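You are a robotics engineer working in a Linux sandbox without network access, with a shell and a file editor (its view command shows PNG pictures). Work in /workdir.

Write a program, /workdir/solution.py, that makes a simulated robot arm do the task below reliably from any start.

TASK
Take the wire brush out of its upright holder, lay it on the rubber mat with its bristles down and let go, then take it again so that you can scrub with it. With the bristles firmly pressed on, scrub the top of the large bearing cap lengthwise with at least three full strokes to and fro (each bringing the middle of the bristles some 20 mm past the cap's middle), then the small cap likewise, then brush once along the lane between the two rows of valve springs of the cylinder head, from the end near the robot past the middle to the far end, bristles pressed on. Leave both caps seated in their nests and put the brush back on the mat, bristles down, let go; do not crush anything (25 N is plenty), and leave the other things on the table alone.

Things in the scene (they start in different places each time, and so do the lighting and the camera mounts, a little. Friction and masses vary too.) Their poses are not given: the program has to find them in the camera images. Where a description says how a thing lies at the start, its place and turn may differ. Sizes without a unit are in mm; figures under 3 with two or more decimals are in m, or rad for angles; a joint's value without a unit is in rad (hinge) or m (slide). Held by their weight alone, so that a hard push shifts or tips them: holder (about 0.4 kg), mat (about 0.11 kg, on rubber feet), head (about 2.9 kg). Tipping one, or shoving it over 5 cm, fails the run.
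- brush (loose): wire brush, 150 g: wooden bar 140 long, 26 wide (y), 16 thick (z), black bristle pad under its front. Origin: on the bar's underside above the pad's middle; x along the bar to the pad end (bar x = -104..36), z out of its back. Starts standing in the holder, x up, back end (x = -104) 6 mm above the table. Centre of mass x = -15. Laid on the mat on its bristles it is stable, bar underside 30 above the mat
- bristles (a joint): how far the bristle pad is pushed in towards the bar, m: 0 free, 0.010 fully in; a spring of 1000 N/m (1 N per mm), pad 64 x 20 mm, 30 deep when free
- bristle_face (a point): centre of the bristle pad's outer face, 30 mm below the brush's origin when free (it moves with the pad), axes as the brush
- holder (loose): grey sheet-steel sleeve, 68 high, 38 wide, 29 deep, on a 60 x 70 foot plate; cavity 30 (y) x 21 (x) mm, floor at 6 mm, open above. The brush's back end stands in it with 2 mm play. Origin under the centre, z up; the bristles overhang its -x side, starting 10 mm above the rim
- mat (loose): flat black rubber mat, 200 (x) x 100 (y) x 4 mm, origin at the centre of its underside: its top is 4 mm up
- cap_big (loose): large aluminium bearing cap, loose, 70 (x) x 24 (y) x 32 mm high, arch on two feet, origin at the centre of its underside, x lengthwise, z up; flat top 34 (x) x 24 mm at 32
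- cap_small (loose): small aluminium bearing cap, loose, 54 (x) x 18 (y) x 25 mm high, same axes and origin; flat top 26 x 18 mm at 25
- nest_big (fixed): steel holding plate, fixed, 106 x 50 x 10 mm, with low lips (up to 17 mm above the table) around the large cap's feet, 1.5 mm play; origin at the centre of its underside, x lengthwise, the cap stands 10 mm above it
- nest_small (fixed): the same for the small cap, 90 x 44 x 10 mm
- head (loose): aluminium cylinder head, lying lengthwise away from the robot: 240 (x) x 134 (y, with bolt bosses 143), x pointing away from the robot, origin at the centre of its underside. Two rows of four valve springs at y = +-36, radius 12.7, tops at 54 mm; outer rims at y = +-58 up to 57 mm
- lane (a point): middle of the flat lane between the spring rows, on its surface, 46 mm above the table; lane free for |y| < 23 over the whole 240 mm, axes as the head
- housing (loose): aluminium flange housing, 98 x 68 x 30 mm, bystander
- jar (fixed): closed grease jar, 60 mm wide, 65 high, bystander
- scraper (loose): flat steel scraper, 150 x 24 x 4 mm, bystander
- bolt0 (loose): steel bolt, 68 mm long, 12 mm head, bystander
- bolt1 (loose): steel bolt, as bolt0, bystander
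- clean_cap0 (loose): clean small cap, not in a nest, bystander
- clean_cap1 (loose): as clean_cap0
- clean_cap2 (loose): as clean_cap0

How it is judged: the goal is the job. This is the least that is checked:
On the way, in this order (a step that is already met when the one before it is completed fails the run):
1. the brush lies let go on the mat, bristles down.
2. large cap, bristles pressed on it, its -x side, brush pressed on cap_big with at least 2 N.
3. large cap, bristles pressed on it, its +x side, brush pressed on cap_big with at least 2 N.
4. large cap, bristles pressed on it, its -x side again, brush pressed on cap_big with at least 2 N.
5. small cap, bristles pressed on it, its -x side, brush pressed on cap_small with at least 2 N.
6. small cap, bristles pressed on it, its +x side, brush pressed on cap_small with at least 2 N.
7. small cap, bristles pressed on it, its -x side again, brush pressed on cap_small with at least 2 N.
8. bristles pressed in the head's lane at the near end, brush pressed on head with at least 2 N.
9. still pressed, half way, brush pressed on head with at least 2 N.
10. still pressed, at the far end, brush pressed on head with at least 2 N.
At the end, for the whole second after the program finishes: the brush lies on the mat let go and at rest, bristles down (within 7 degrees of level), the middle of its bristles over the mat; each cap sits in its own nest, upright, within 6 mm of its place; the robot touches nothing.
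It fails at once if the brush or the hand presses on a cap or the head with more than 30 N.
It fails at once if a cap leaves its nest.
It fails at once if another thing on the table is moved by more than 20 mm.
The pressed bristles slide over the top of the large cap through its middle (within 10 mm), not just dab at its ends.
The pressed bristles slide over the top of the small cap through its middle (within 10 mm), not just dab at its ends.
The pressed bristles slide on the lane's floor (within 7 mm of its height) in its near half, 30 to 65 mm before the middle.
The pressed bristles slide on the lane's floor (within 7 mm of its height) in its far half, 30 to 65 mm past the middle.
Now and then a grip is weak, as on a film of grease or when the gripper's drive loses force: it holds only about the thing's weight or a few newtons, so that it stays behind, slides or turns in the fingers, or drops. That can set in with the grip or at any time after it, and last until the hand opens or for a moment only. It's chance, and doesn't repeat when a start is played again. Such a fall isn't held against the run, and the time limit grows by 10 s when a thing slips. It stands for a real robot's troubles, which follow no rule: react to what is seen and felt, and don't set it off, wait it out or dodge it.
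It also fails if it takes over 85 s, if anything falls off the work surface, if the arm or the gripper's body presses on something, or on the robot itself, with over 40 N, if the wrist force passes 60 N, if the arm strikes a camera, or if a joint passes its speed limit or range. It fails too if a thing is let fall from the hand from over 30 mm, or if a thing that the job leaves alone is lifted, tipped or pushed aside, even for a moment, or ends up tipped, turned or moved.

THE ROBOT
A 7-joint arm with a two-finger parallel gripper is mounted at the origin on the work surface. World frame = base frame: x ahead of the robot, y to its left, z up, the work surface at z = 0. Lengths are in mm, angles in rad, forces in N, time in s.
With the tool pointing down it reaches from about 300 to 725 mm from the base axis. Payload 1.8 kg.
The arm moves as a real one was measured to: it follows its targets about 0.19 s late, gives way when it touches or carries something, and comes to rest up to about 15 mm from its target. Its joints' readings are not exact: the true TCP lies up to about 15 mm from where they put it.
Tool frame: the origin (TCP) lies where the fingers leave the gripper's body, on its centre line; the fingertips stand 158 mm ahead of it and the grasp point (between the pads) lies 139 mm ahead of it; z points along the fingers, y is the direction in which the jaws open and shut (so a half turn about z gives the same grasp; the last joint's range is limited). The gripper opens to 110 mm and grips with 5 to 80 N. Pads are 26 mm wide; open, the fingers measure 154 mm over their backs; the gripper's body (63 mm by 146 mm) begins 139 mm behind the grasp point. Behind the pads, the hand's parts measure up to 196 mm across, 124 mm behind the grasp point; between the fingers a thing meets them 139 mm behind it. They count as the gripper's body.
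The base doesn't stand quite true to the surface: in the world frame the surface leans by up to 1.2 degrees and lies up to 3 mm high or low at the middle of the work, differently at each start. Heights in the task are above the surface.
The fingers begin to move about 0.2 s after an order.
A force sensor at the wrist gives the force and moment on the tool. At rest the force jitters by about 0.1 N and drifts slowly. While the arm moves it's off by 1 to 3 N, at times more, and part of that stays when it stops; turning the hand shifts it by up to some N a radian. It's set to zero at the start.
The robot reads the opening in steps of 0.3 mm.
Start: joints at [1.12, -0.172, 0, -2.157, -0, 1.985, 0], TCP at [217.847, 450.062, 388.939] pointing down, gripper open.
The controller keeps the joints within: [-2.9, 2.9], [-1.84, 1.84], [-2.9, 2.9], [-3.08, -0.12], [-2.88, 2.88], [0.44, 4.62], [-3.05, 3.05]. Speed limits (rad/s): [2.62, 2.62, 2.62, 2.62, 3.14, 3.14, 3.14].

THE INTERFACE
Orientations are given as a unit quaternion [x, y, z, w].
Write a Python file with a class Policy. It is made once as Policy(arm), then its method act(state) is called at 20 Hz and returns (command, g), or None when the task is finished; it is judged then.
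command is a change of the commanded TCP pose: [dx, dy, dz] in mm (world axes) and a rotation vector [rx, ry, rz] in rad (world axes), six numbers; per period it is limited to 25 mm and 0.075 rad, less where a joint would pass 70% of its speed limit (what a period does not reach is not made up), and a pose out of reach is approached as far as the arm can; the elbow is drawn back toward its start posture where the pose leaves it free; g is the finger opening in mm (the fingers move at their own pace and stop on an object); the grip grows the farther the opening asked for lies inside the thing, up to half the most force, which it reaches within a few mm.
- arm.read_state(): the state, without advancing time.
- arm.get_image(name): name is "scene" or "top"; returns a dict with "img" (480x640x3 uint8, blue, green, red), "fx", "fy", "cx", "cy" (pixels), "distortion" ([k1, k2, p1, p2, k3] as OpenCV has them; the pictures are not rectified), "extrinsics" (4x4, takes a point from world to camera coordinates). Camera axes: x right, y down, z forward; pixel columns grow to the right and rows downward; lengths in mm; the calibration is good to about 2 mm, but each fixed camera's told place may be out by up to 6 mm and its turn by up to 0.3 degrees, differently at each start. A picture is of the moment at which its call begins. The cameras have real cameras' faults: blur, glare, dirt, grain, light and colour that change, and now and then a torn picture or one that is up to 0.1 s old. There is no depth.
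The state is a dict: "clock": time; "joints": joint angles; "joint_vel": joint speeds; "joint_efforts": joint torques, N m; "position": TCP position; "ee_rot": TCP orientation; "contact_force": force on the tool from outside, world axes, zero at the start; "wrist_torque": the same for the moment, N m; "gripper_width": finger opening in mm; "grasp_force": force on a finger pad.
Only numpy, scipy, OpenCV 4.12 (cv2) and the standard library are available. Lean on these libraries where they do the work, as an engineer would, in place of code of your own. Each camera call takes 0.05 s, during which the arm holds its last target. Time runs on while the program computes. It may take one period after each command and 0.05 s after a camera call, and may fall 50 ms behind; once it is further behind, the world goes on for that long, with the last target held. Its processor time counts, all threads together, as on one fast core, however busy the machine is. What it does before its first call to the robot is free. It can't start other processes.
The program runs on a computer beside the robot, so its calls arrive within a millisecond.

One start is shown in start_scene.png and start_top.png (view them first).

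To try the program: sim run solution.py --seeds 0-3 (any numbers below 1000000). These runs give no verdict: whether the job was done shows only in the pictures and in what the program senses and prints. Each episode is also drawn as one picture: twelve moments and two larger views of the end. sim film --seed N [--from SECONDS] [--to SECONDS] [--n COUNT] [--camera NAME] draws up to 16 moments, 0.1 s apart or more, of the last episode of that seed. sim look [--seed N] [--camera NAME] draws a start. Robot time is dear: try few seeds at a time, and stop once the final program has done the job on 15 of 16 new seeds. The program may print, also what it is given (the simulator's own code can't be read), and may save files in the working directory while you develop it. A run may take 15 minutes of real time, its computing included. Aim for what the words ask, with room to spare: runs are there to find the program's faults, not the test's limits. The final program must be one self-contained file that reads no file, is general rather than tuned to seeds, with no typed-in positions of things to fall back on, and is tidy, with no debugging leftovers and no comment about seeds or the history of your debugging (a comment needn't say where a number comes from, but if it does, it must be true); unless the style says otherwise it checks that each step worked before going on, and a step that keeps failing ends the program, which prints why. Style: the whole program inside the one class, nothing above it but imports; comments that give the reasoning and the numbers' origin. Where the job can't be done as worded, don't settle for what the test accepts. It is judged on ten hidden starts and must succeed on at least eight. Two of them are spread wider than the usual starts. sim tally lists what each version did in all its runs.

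View /workdir/start_scene.png

View /workdir/start_top.png

```bash
cd /workdir; ls -la; sim --help; sim run --help; sim look --help; sim film --help; nproc; python3 -V
```

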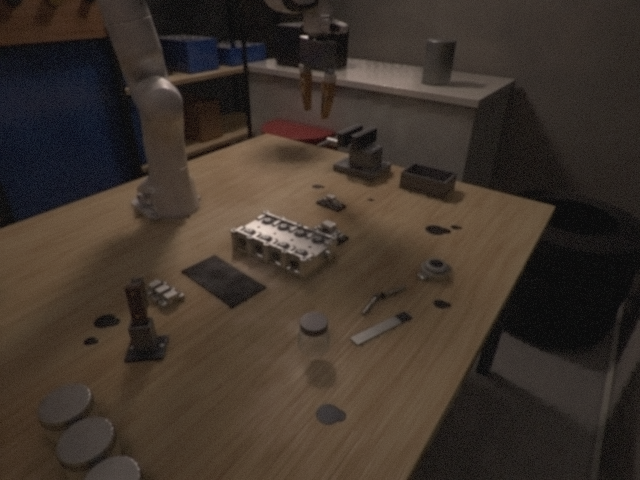

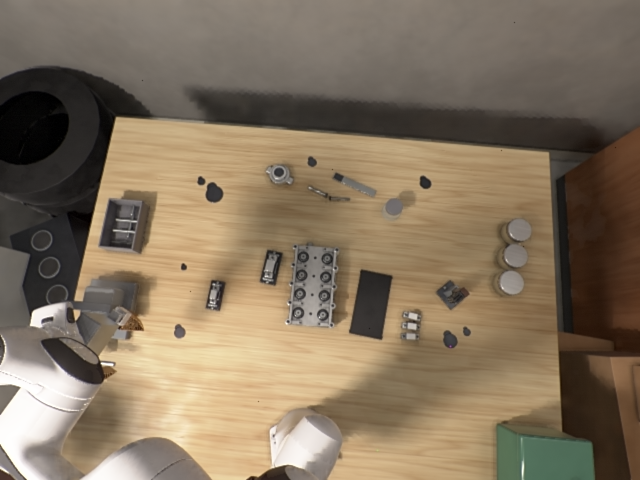

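```text
total 760
drwxr-xr-x  3 agent agent   4096 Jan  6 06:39 .
drwxr-xr-x 23 root  root    4096 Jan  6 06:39 ..
drwxr-xr-x  2 agent agent   4096 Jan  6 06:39 pics
-rw-r--r--  1 agent agent 460368 Jan  1  1970 start_scene.png
-rw-r--r--  1 agent agent 302166 Jan  1  1970 start_top.png
usage: sim [-h] {run,look,film,tally} ...

positional arguments:
  {run,look,film,tally}

options:
  -h, --help            show this help message and exit
usage: sim run [-h] [--seeds SEEDS] [--film] program

positional arguments:
  program

options:
  -h, --help     show this help message and exit
  --seeds SEEDS
  --film
usage: sim look [-h] [--seed SEED] [--camera CAMERA]

options:
  -h, --help       show this help message and exit
  --seed SEED
  --camera CAMERA
usage: sim film [-h] [--seed SEED] [--from START] [--to STOP] [--n N]
                [--camera CAMERA]

options:
  -h, --help       show this help message and exit
  --seed SEED
  --from START
  --to STOP
  --n N
  --camera CAMERA
4
Python 3.13.15
```

```bash
cd /workdir; mkdir -p data dev; cat > dev/grab.py <<'E'
import numpy as np, pickle, time, os
class Policy:
    def __init__(s, arm):
        s.arm=arm
    def act(s, st):
        out={'st':st,'top':[], 'scene':[]}
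        for i in range(5):
            for c in ('top','scene'):
                out[c].append(s.arm.get_image(c))
        n=len(os.listdir('data'))
        import hashlib
        h=hashlib.md5(np.array(out['top'][0]['extrinsics']).tobytes()).hexdigest()[:6]
        pickle.dump(out,open(f'data/g_{h}.pkl','wb'))
        print(h, st, s.arm.read_state()['clock'])
        for c in ('top','scene'):
            print({k:v for k,v in out[c][0].items() if k!='img'})
        return None
E
time sim run dev/grab.py --seeds 0-1; ls pics data; sim tally
```

```text
seed 0: ran (1.8 s)
  peaks (forces smoothed over 0.04 s; joint_speed as a share of its limit): {'wrist_N': 0.05, 'joint_speed': 0.0}
  printed:
    6cc12b {'clock': 0.0, 'joints': array([ 1.11999673e+00, -1.71035473e-01,  5.97981151e-06, -2.15648210e+00,
            3.00694932e-08,  1.98494914e+00,  5.88099541e-06]), 'joint_vel': array([-1.50095719e-03, -2.32878563e-04, -7.37719633e-04,  8.64100369e-05,
            8.10116170e-04,  1.84614636e-03,  3.24628912e-04]), 'joint_efforts': array([ -0.1492525 , -27.30103236,  -0.34597945,  25.04997228,
             0.73369689,   2.5911114 ,   0.05772735]), 'position': array([217.88919122, 450.15247036, 388.69392504]), 'ee_rot': array([ 8.47255954e-01,  5.31184796e-01, -2.10483738e-04,  1.32548321e-04]), 'contact_force': array([0., 0., 0.]), 'wrist_torque': array([-0.00139752, -0.00090397, -0.0021021 ]), 'grasp_force': 0.0, 'gripper_width': 110.432} 0.5
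    {'fx': 392.58, 'fy': 392.03, 'cx': 317.79, 'cy': 239.69, 'distortion': array([-0.05533,  0.06123, -0.00026,  0.00124, -0.02078]), 'extrinsics': array([[-2.38698719e-02, -9.99625516e-01, -1.33812184e-02,
            -3.74050420e-01],
           [-9.73340351e-01,  2.62923147e-02, -2.27853626e-01,
             5.78562767e+02],
           [ 2.28120122e-01,  7.58564294e-03, -9.73603445e-01,
             1.10294825e+03],
           [ 0.00000000e+00,  0.00000000e+00,  0.00000000e+00,
             1.00000000e+00]])}
    {'fx': 429.8, 'fy': 429.6, 'cx': 320.5, 'cy': 239.9, 'distortion': array([-0.028 ,  0.0185,  0.    ,  0.    ,  0.    ]), 'extrinsics': array([[ 8.44393604e-01,  5.35683472e-01,  6.53140482e-03,
            -4.73840320e+02],
           [ 2.84278064e-01, -4.37704981e-01, -8.52994919e-01,
            -8.44089931e+01],
           [-4.54076451e-01,  7.22120189e-01, -5.21878347e-01,
             1.32167775e+03],
           [ 0.00000000e+00,  0.00000000e+00,  0.00000000e+00,
             1.00000000e+00]])}
seed 1: ran (1.8 s)
  peaks (forces smoothed over 0.04 s; joint_speed as a share of its limit): {'wrist_N': 0.04, 'joint_speed': 0.0}
  printed:
    a45b79 {'clock': 0.0, 'joints': array([ 1.12000070e+00, -1.70991477e-01,  7.04603854e-07, -2.15647404e+00,
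            1.11370390e-06,  1.98497029e+00, -1.75534829e-06]), 'joint_vel': array([-0.00100647, -0.00013291,  0.00121302,  0.00072327,  0.00086877,
            0.00044478,  0.00038183]), 'joint_efforts': array([ -0.41276638, -26.76310355,  -0.65267172,  25.17827053,
             0.73192841,   2.65099155,   0.05688401]), 'position': array([217.89342331, 450.16003423, 388.67758777]), 'ee_rot': array([ 8.47254366e-01,  5.31187324e-01, -2.17253214e-04,  1.35675898e-04]), 'contact_force': array([0., 0., 0.]), 'wrist_torque': array([ 0.00207437, -0.00474607,  0.00140417]), 'grasp_force': 0.0, 'gripper_width': 110.432} 0.5
    {'fx': 392.58, 'fy': 392.03, 'cx': 317.79, 'cy': 239.69, 'distortion': array([-0.05533,  0.06123, -0.00026,  0.00124, -0.02078]), 'extrinsics': array([[-3.83742543e-02, -9.99229529e-01, -8.23189414e-03,
             2.35430110e+01],
           [-9.74793522e-01,  3.92451839e-02, -2.19630157e-01,
             5.75724648e+02],
           [ 2.19784000e-01, -4.03746402e-04, -9.75548477e-01,
             1.12928136e+03],
           [ 0.00000000e+00,  0.00000000e+00,  0.00000000e+00,
             1.00000000e+00]])}
    {'fx': 429.8, 'fy': 429.6, 'cx': 320.5, 'cy': 239.9, 'distortion': array([-0.028 ,  0.0185,  0.    ,  0.    ,  0.    ]), 'extrinsics': array([[ 8.49875504e-01,  5.26938155e-01, -6.91443344e-03,
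            -4.80956476e+02],
           [ 2.51732492e-01, -4.17465438e-01, -8.73128490e-01,
            -6.72423324e+01],
           [-4.62971252e-01,  7.40309928e-01, -4.87441104e-01,
             1.31932352e+03],
           [ 0.00000000e+00,  0.00000000e+00,  0.00000000e+00,
             1.00000000e+00]])}
2 run
data:
g_6cc12b.pkl
g_a45b79.pkl

pics:
version 1, dev/grab.py: 2 runs, on seeds 0-1; peak wrist force 0 N, highest fall 0 mm, largest shift of a thing to be left alone 0 mm
The program as it stands hasn't run.

real	0m9.039s
user	0m0.028s
sys	0m0.014s
```

```bash
cd /workdir; ls -la pics/*; for i in 2 3 4 5; do sim look --seed $i; done; ls pics; python3 -c "import matplotlib; print(1)"; pip list 2>/dev/null
```

```bash
cd /workdir; cat > dev/v.py <<'E'
import pickle,cv2,numpy as np,sys
for h in ('6cc12b','a45b79'):
    d=pickle.load(open(f'data/g_{h}.pkl','rb'))
    t=np.mean([x['img'] for x in d['top']],0); s=np.mean([x['img'] for x in d['scene']],0)
    cv2.imwrite(f'dev/t_{h}.png',cv2.resize(t[200:380,180:500],None,fx=4,fy=4,interpolation=cv2.INTER_CUBIC))
    s=255*(s/255)**0.7
    cv2.imwrite(f'dev/s_{h}.png',cv2.resize(s[160:400,80:400],None,fx=4,fy=4,interpolation=cv2.INTER_CUBIC))
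    for c in('top','scene'):
        E=d[c][0]['extrinsics'];print(c,-E[:3,:3].T@E[:3,3])
E
python3 dev/v.py
```

```text
picture: /workdir/pics/look_1.png
picture: /workdir/pics/look_2.png
picture: /workdir/pics/look_3.png
picture: /workdir/pics/look_4.png
look_1.png
look_2.png
look_3.png
look_4.png
ls: cannot access 'pics/*': No such file or directory
Traceback (most recent call last):
  File "<string>", line 1, in <module>
    import matplotlib; print(1)
    ^^^^^^^^^^^^^^^^^
ModuleNotFoundError: No module named 'matplotlib'
```

```text
top [ 311.52486792  -23.95223632 1205.65683737]
scene [1024.24610246 -737.52799364  620.84939908]
top [ 313.91812855    1.38639538 1228.30900394]
scene [1036.48907094 -751.34533373  581.05577678]
[ WARN:0@0.032] global loadsave.cpp:1063 imwrite_ Unsupported depth image for selected encoder is fallbacked to CV_8U.
```

View /workdir/dev/t_6cc12b.png

View /workdir/dev/s_6cc12b.png

View /workdir/dev/t_a45b79.png

View /workdir/dev/s_a45b79.png

View /workdir/pics/look_1.png

View /workdir/pics/look_2.png

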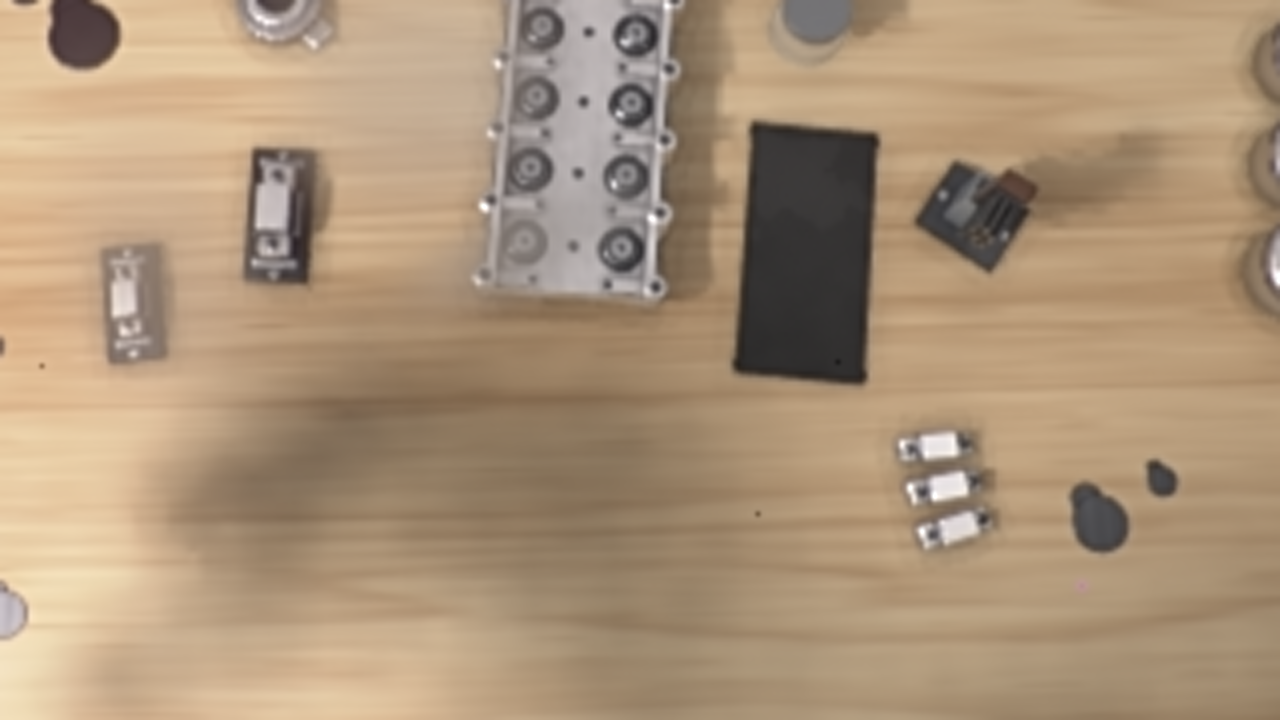

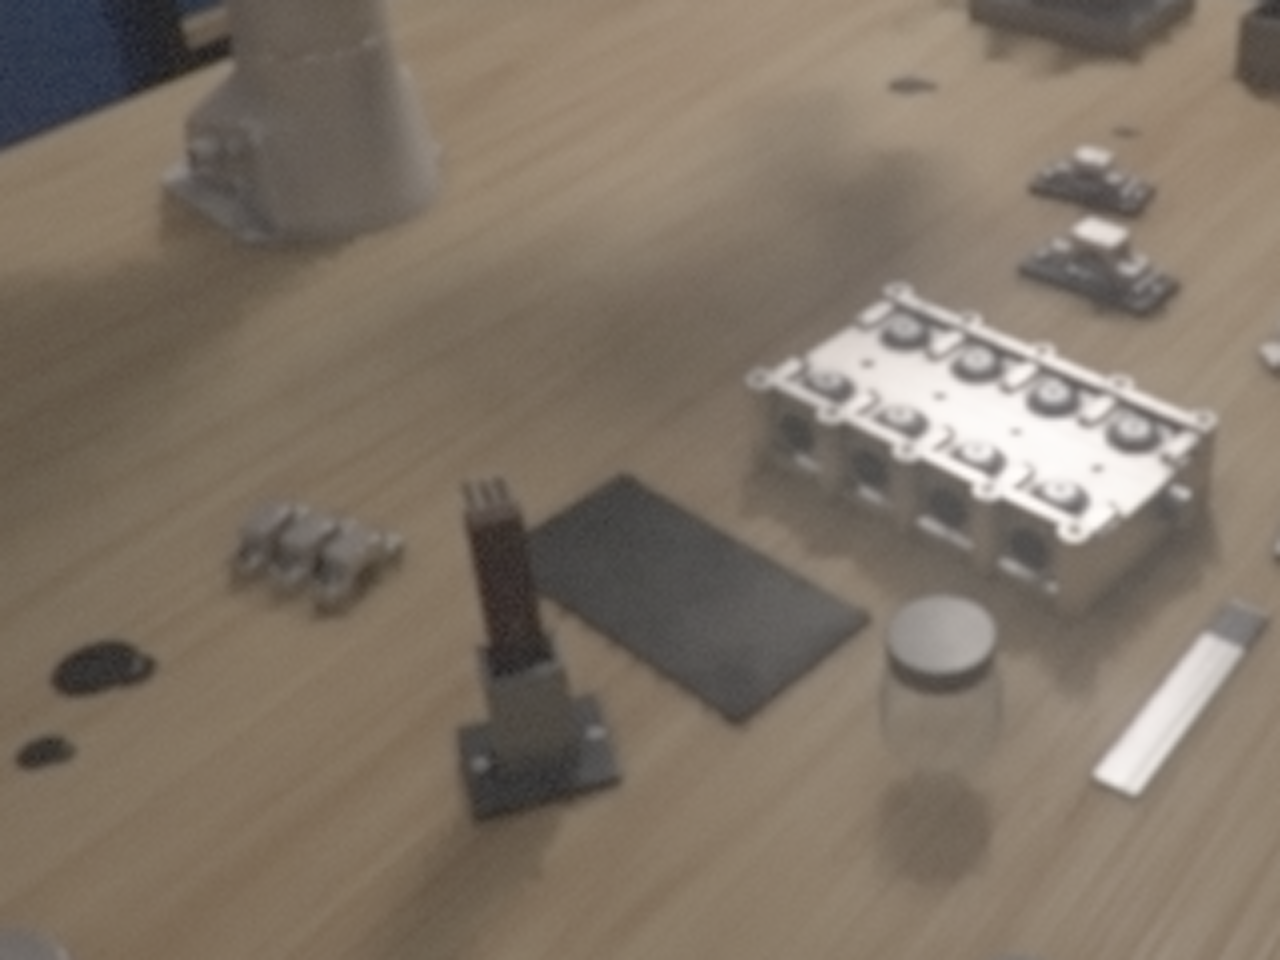

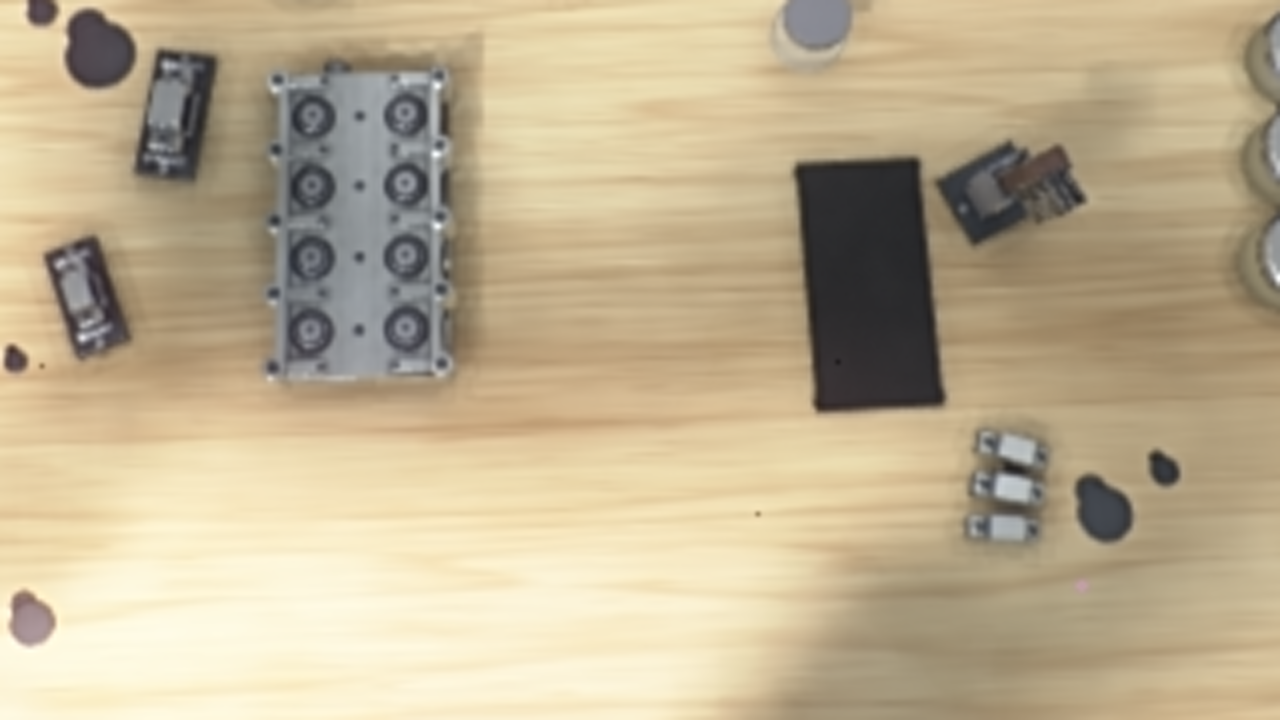

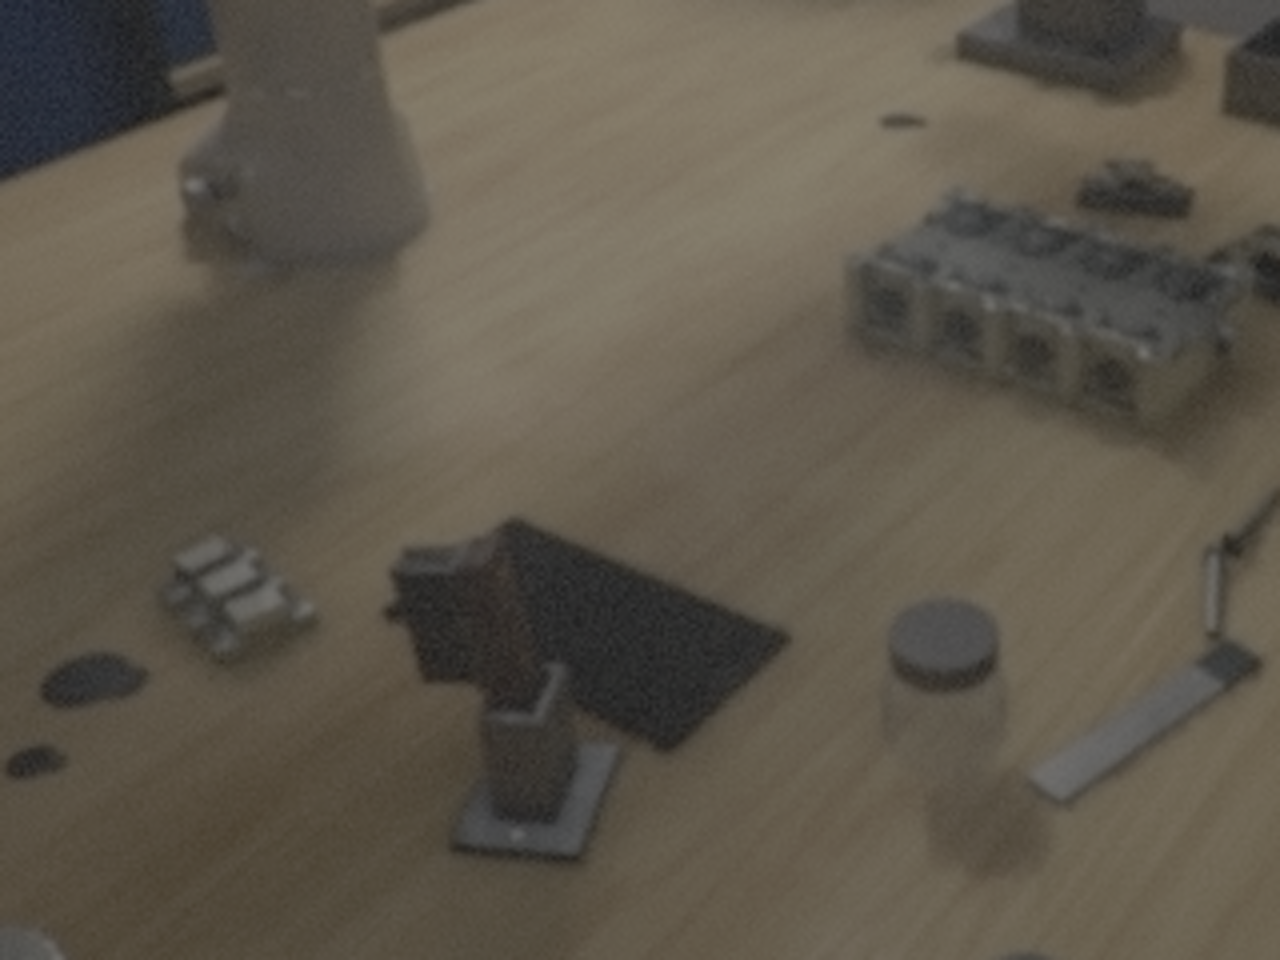

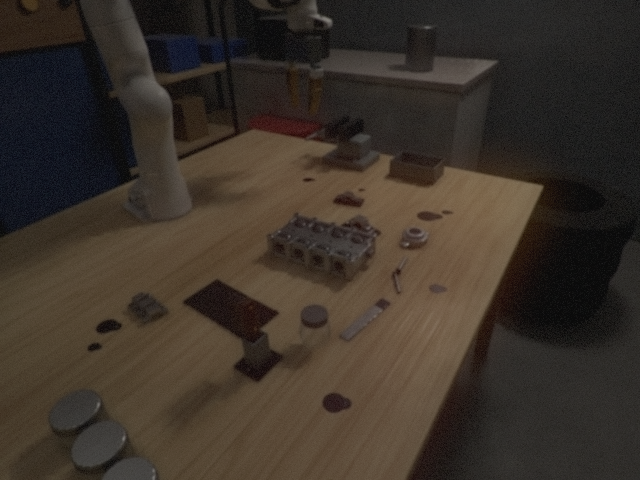

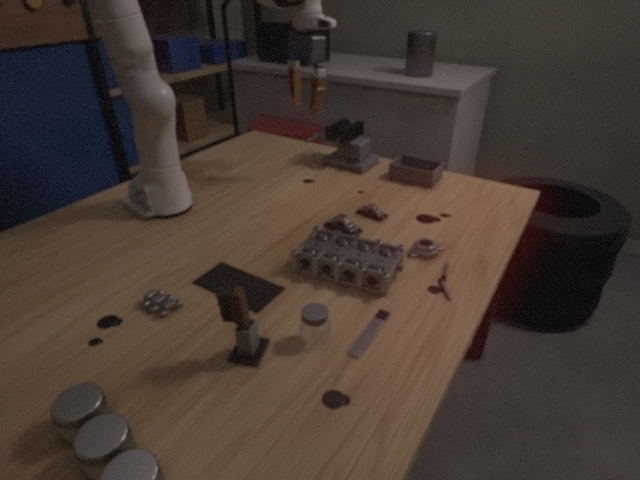

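```bash
cd /workdir; cat > dev/grab.py <<'E'
import numpy as np, pickle, time, os, hashlib
class Policy:
    def __init__(s, arm):
        s.arm=arm
    def act(s, st):
        out={'st':st,'top':[], 'scene':[]}
        for i in range(5):
            for c in ('top','scene'):
                out[c].append(s.arm.get_image(c))
        h=hashlib.md5(np.array(out['top'][0]['extrinsics']).tobytes()).hexdigest()[:6]
        pickle.dump(out,open(f'data/g_{h}.pkl','wb'))
        print(h)
        return None
E
sim run dev/grab.py --seeds 2-17 | grep -v peaks | tr -d '\n' | sed 's/seed/\nseed/g' > dev/map.txt; cat dev/map.txt
```

```text

seed 2: ran (1.8 s)  printed:    a6db62
seed 3: ran (1.8 s)  printed:    3774da
seed 4: ran (1.8 s)  printed:    649f07
seed 5: ran (1.8 s)  printed:    549e03
seed 6: ran (1.8 s)  printed:    d184a0
seed 7: ran (1.8 s)  printed:    48ff46
seed 8: ran (1.8 s)  printed:    aee2eb
seed 9: ran (1.8 s)  printed:    0345ae
seed 10: ran (1.8 s)  printed:    95f2cc
seed 11: ran (1.8 s)  printed:    878e13
seed 12: ran (1.8 s)  printed:    7abd56
seed 13: ran (1.8 s)  printed:    b26d9c
seed 14: ran (1.8 s)  printed:    199cab
seed 15: ran (1.8 s)  printed:    dbb41e
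seed 16: ran (1.8 s)  printed:    f35ac9
seed 17: ran (1.8 s)  printed:    7daa3e16 run
```

```bash
cd /workdir; mv data/g_6cc12b.pkl data/s0.pkl; mv data/g_a45b79.pkl data/s1.pkl; sed 's/16 run$//' dev/map.txt | awk 'NF{gsub(":","",$2); system("mv data/g_"$NF".pkl data/s"$2".pkl")}'; ls data
cat > dev/u.py <<'E'
import pickle,cv2,numpy as np
def load(i):
    d=pickle.load(open(f'/workdir/data/s{i}.pkl','rb'));o={}
    for c in('top','scene'):
        o[c]=dict(d[c][0]);o[c]['img']=np.mean([x['img'] for x in d[c]],0).astype(np.float32)
    return o
def proj(c,P):
    E=c['extrinsics'];q=P@E[:3,:3].T+E[:3,3];x=q[...,0]/q[...,2];y=q[...,1]/q[...,2]
    k1,k2,p1,p2,k3=c['distortion'];r=x*x+y*y;f=1+r*(k1+r*(k2+r*k3))
    return np.stack([c['fx']*(x*f+2*p1*x*y+p2*(r+2*x*x))+c['cx'],c['fy']*(y*f+p1*(r+2*y*y)+2*p2*x*y)+c['cy']],-1)
def ortho(c,z,x0=250,x1=800,y0=-550,y1=450,s=2):
    X,Y=np.meshgrid(np.arange(x1,x0,-s),np.arange(y1,y0,-s),indexing='ij')
    uv=proj(c,np.stack([X,Y,0*X+z],-1).astype(float)).astype(np.float32)
    return cv2.remap(c['img'],uv[...,0],uv[...,1],cv2.INTER_CUBIC)
E
cd dev; python3 -c "
from u import *
ims=[ortho(load(i)['top'],5) for i in range(18)]
for i,m in enumerate(ims): cv2.putText(m,str(i),(5,20),0,.7,(0,0,255),2)
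cv2.imwrite('a.png',np.vstack([np.hstack(ims[i:i+3]) for i in range(0,18,3)]).clip(0,255).astype(np.uint8))
ims=[]
for i in range(18):
    m=load(i)['scene']['img'][170:400,90:420]; m=m/np.median(m)*130; ims.append(cv2.resize(m,None,fx=1.5,fy=1.5))
cv2.imwrite('b.png',np.vstack([np.hstack(ims[i:i+3]) for i in range(0,18,3)]).clip(0,255).astype(np.uint8))
"
```

View /workdir/dev/a.png

View /workdir/dev/b.png

```text
s0.pkl
s1.pkl
s10.pkl
s11.pkl
s12.pkl
s13.pkl
s14.pkl
s15.pkl
s16.pkl
s17.pkl
s2.pkl
s3.pkl
s4.pkl
s5.pkl
s6.pkl
s7.pkl
s8.pkl
s9.pkl
```

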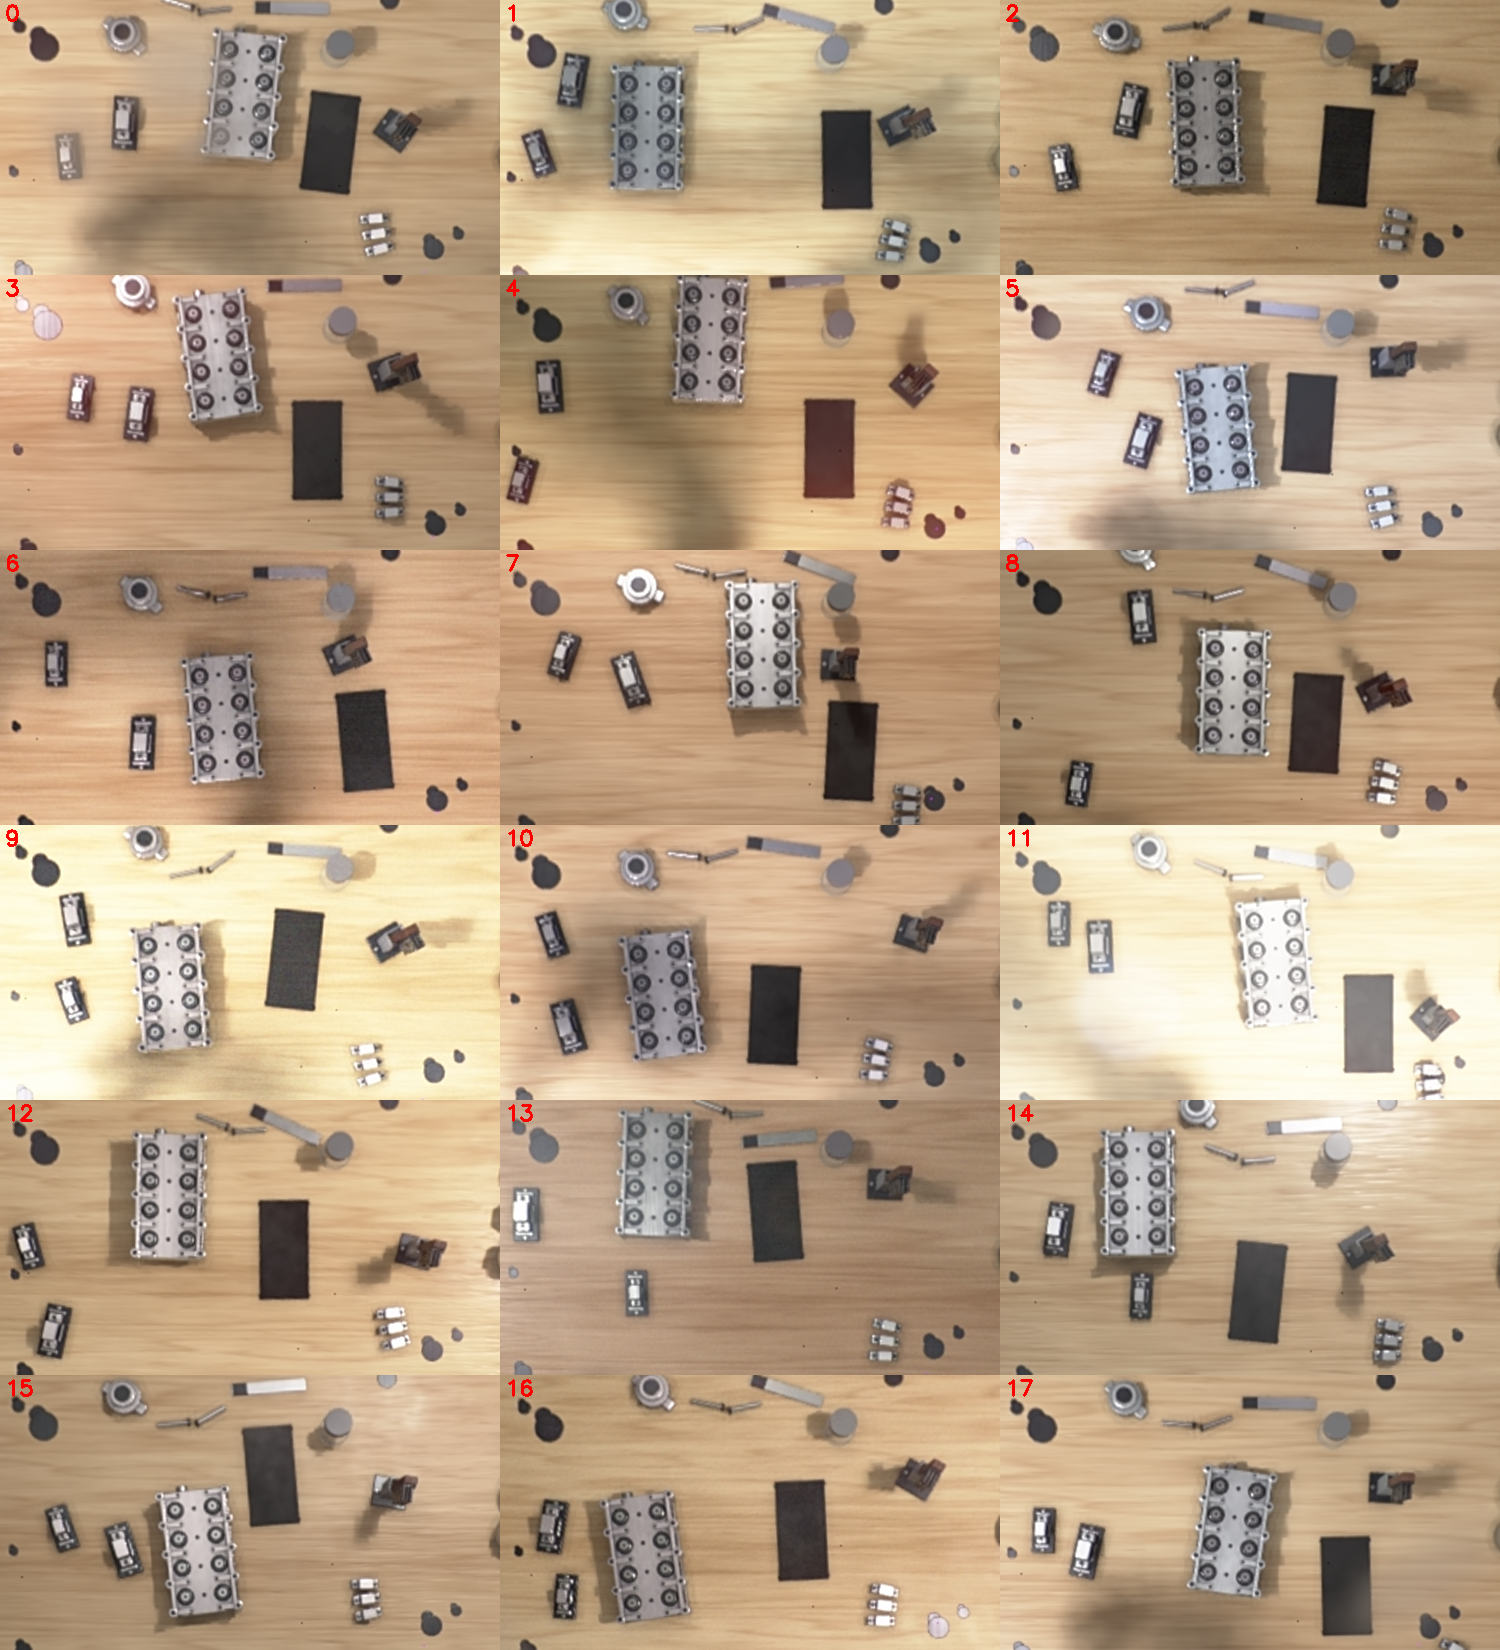

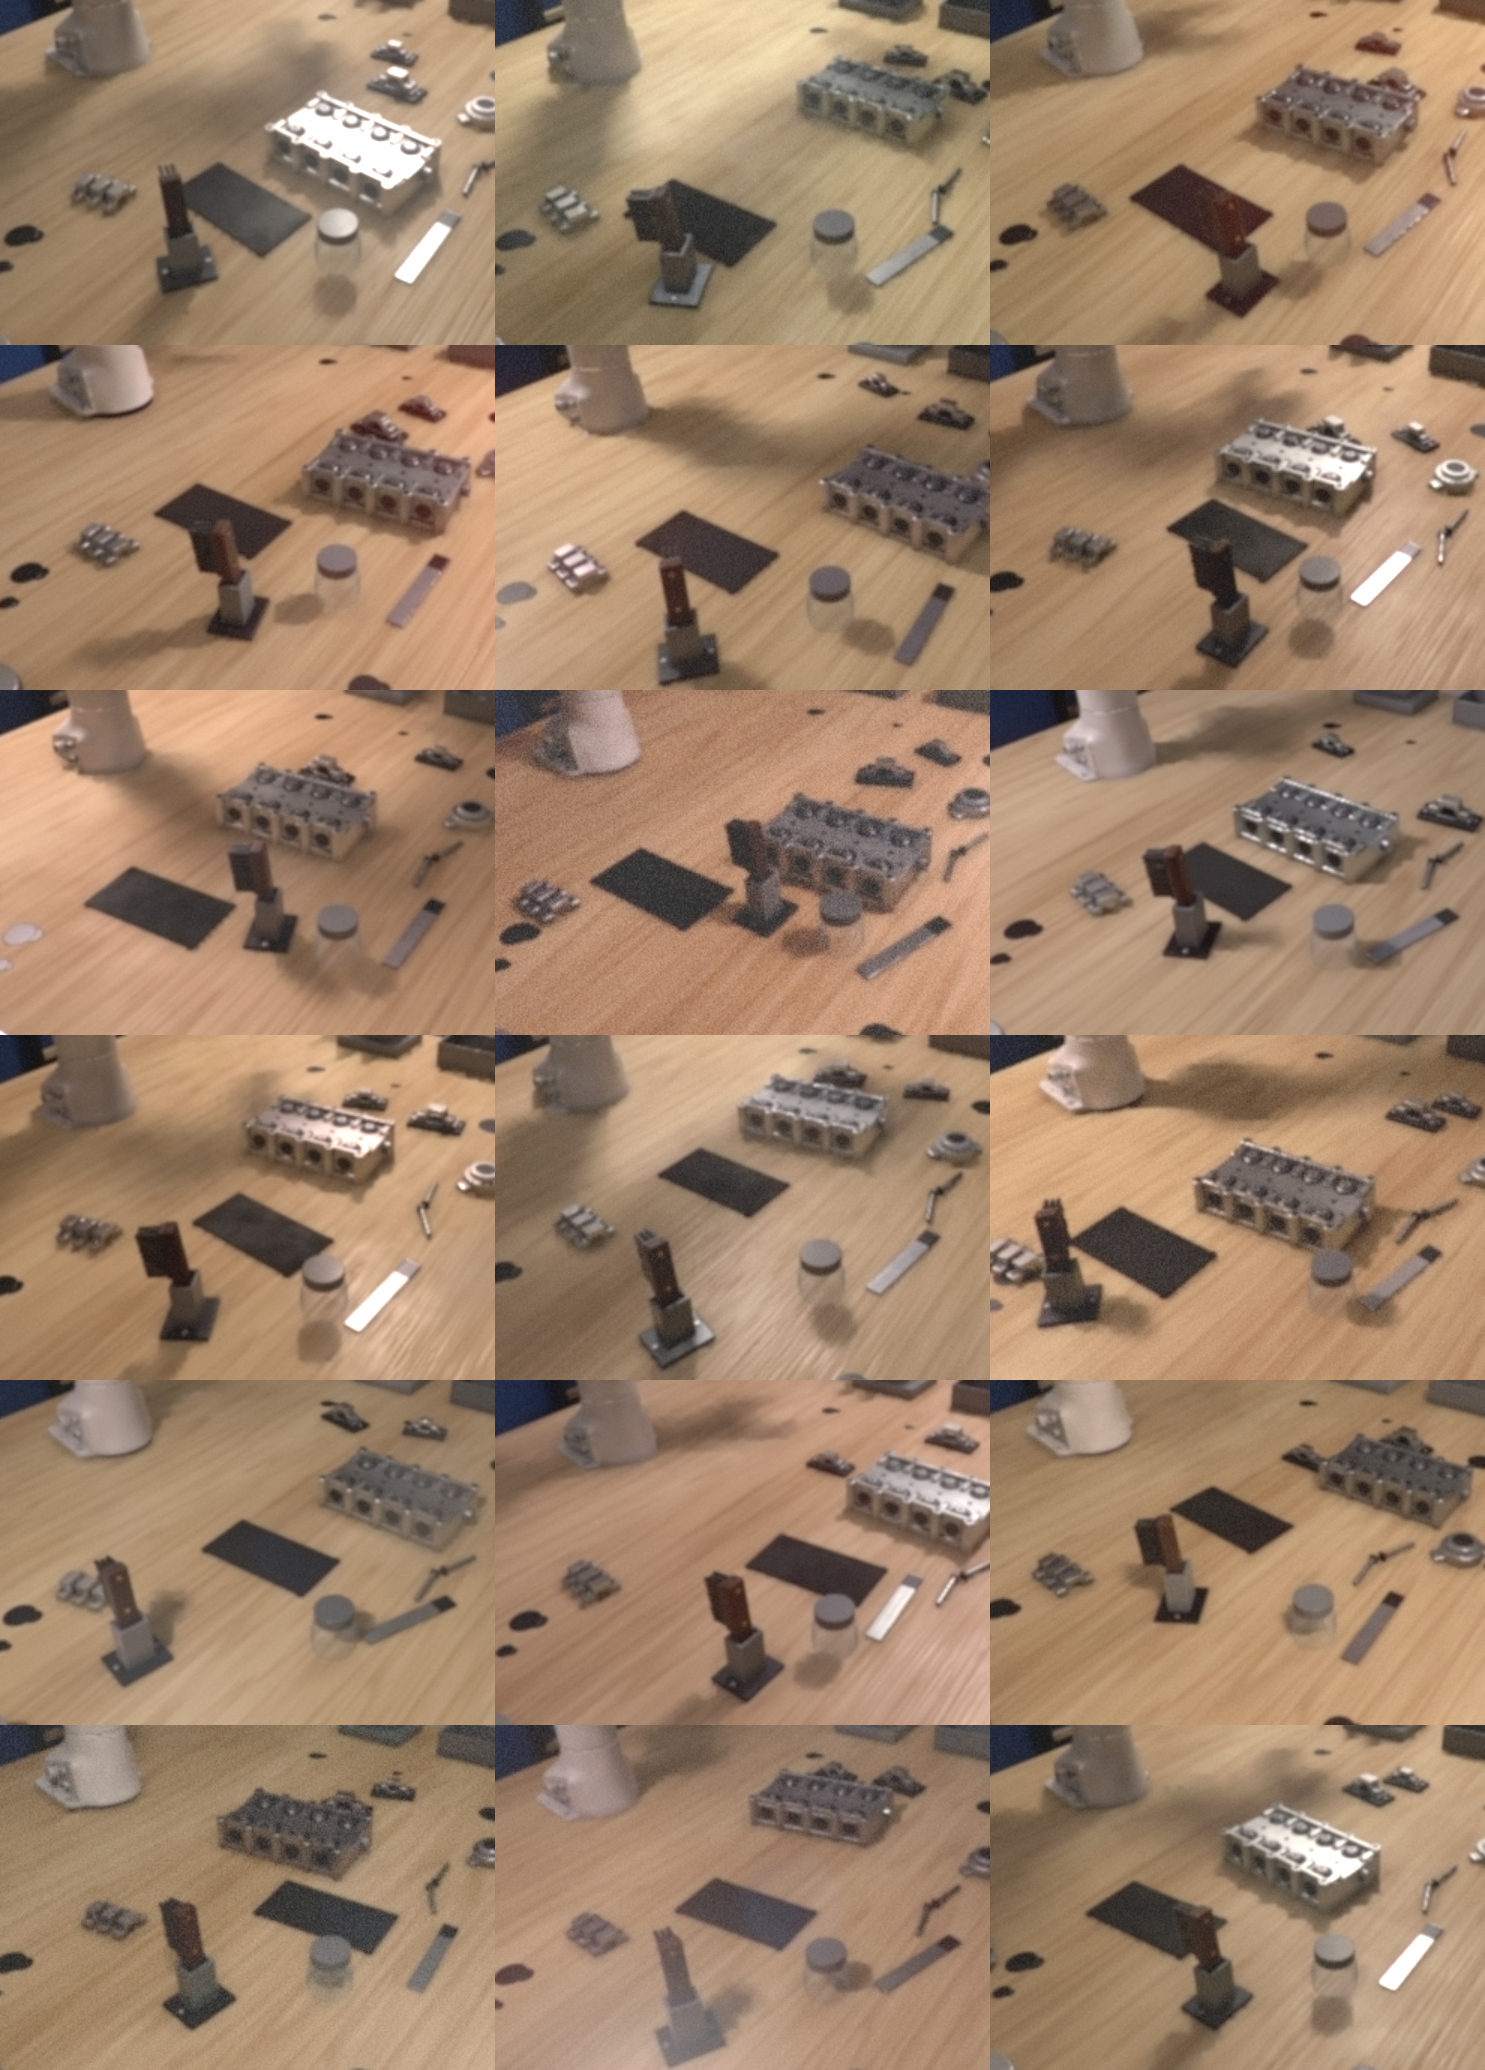

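```bash
cd /workdir; cat > dev/ex1.py <<'E'
import numpy as np, pickle
from scipy.spatial.transform import Rotation as Ro
class Policy:
    def __init__(s, arm):
        s.arm=arm; s.gen=None; s.log=[]; s.shots=[]
    def act(s, st):
        s.st=st
        if s.gen is None:
            s.p=st['position'].copy(); s.R=Ro.from_quat(st['ee_rot']); s.g=110; s.gen=s.main()
        s.log.append(dict(st,cp=s.p.copy(),cR=s.R.as_quat(),g=s.g))
        r=next(s.gen,None)
        if r is None: pickle.dump((s.log,s.shots),open('data/ex1.pkl','wb'))
        return r
    def go(s,p,R,T,wait=1.0):
        p0,R0=s.p.copy(),s.R; w=(R*R0.inv()).as_rotvec(); n=int(T*20)
        for i in range(1,n+1):
            u=i/n;u=u*u*(3-2*u)
            pn=p0+(np.array(p)-p0)*u;Rn=Ro.from_rotvec(w*u)*R0
            c=np.r_[pn-s.p,(Rn*s.R.inv()).as_rotvec()];s.p,s.R=pn,Rn
            yield c,s.g
        for i in range(int(wait*20)): yield np.zeros(6),s.g
        s.shots.append((s.st,{c:[s.arm.get_image(c) for i in range(2)] for c in('top','scene')}))
    def main(s):
        def D(yaw,tilt=0): return Ro.from_euler('z',yaw,degrees=True)*Ro.from_euler('y',tilt,degrees=True)*Ro.from_euler('x',180,degrees=True)
        s.g=50
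        yield from s.go([480,330,250],D(0),2)
        yield from s.go([480,330,240],D(0),.5)
        yield from s.go([485,335,240],D(0),.5)
        yield from s.go([550,200,260],D(0),1)
        s.g=26
        yield from s.go([600,0,260],D(0),1.2)
        yield from s.go([480,-200,240],D(0),1.5)
        s.g=70
        yield from s.go([620,-380,360],D(-20,25),2)
        yield from s.go([420,-200,300],D(0,-20),2)
        yield from s.go([400,-200,200],D(0,-55),2)
E
sim run dev/ex1.py --seeds 0; ls pics
```

```text
seed 0: ran (24.8 s)
  peaks (forces smoothed over 0.04 s; joint_speed as a share of its limit): {'wrist_N': 6.16, 'joint_speed': 0.69}
seed 0 drawn, picture: /workdir/pics/film_19_0.png
1 run
film_19_0.png
look_1.png
look_2.png
look_3.png
look_4.png
```

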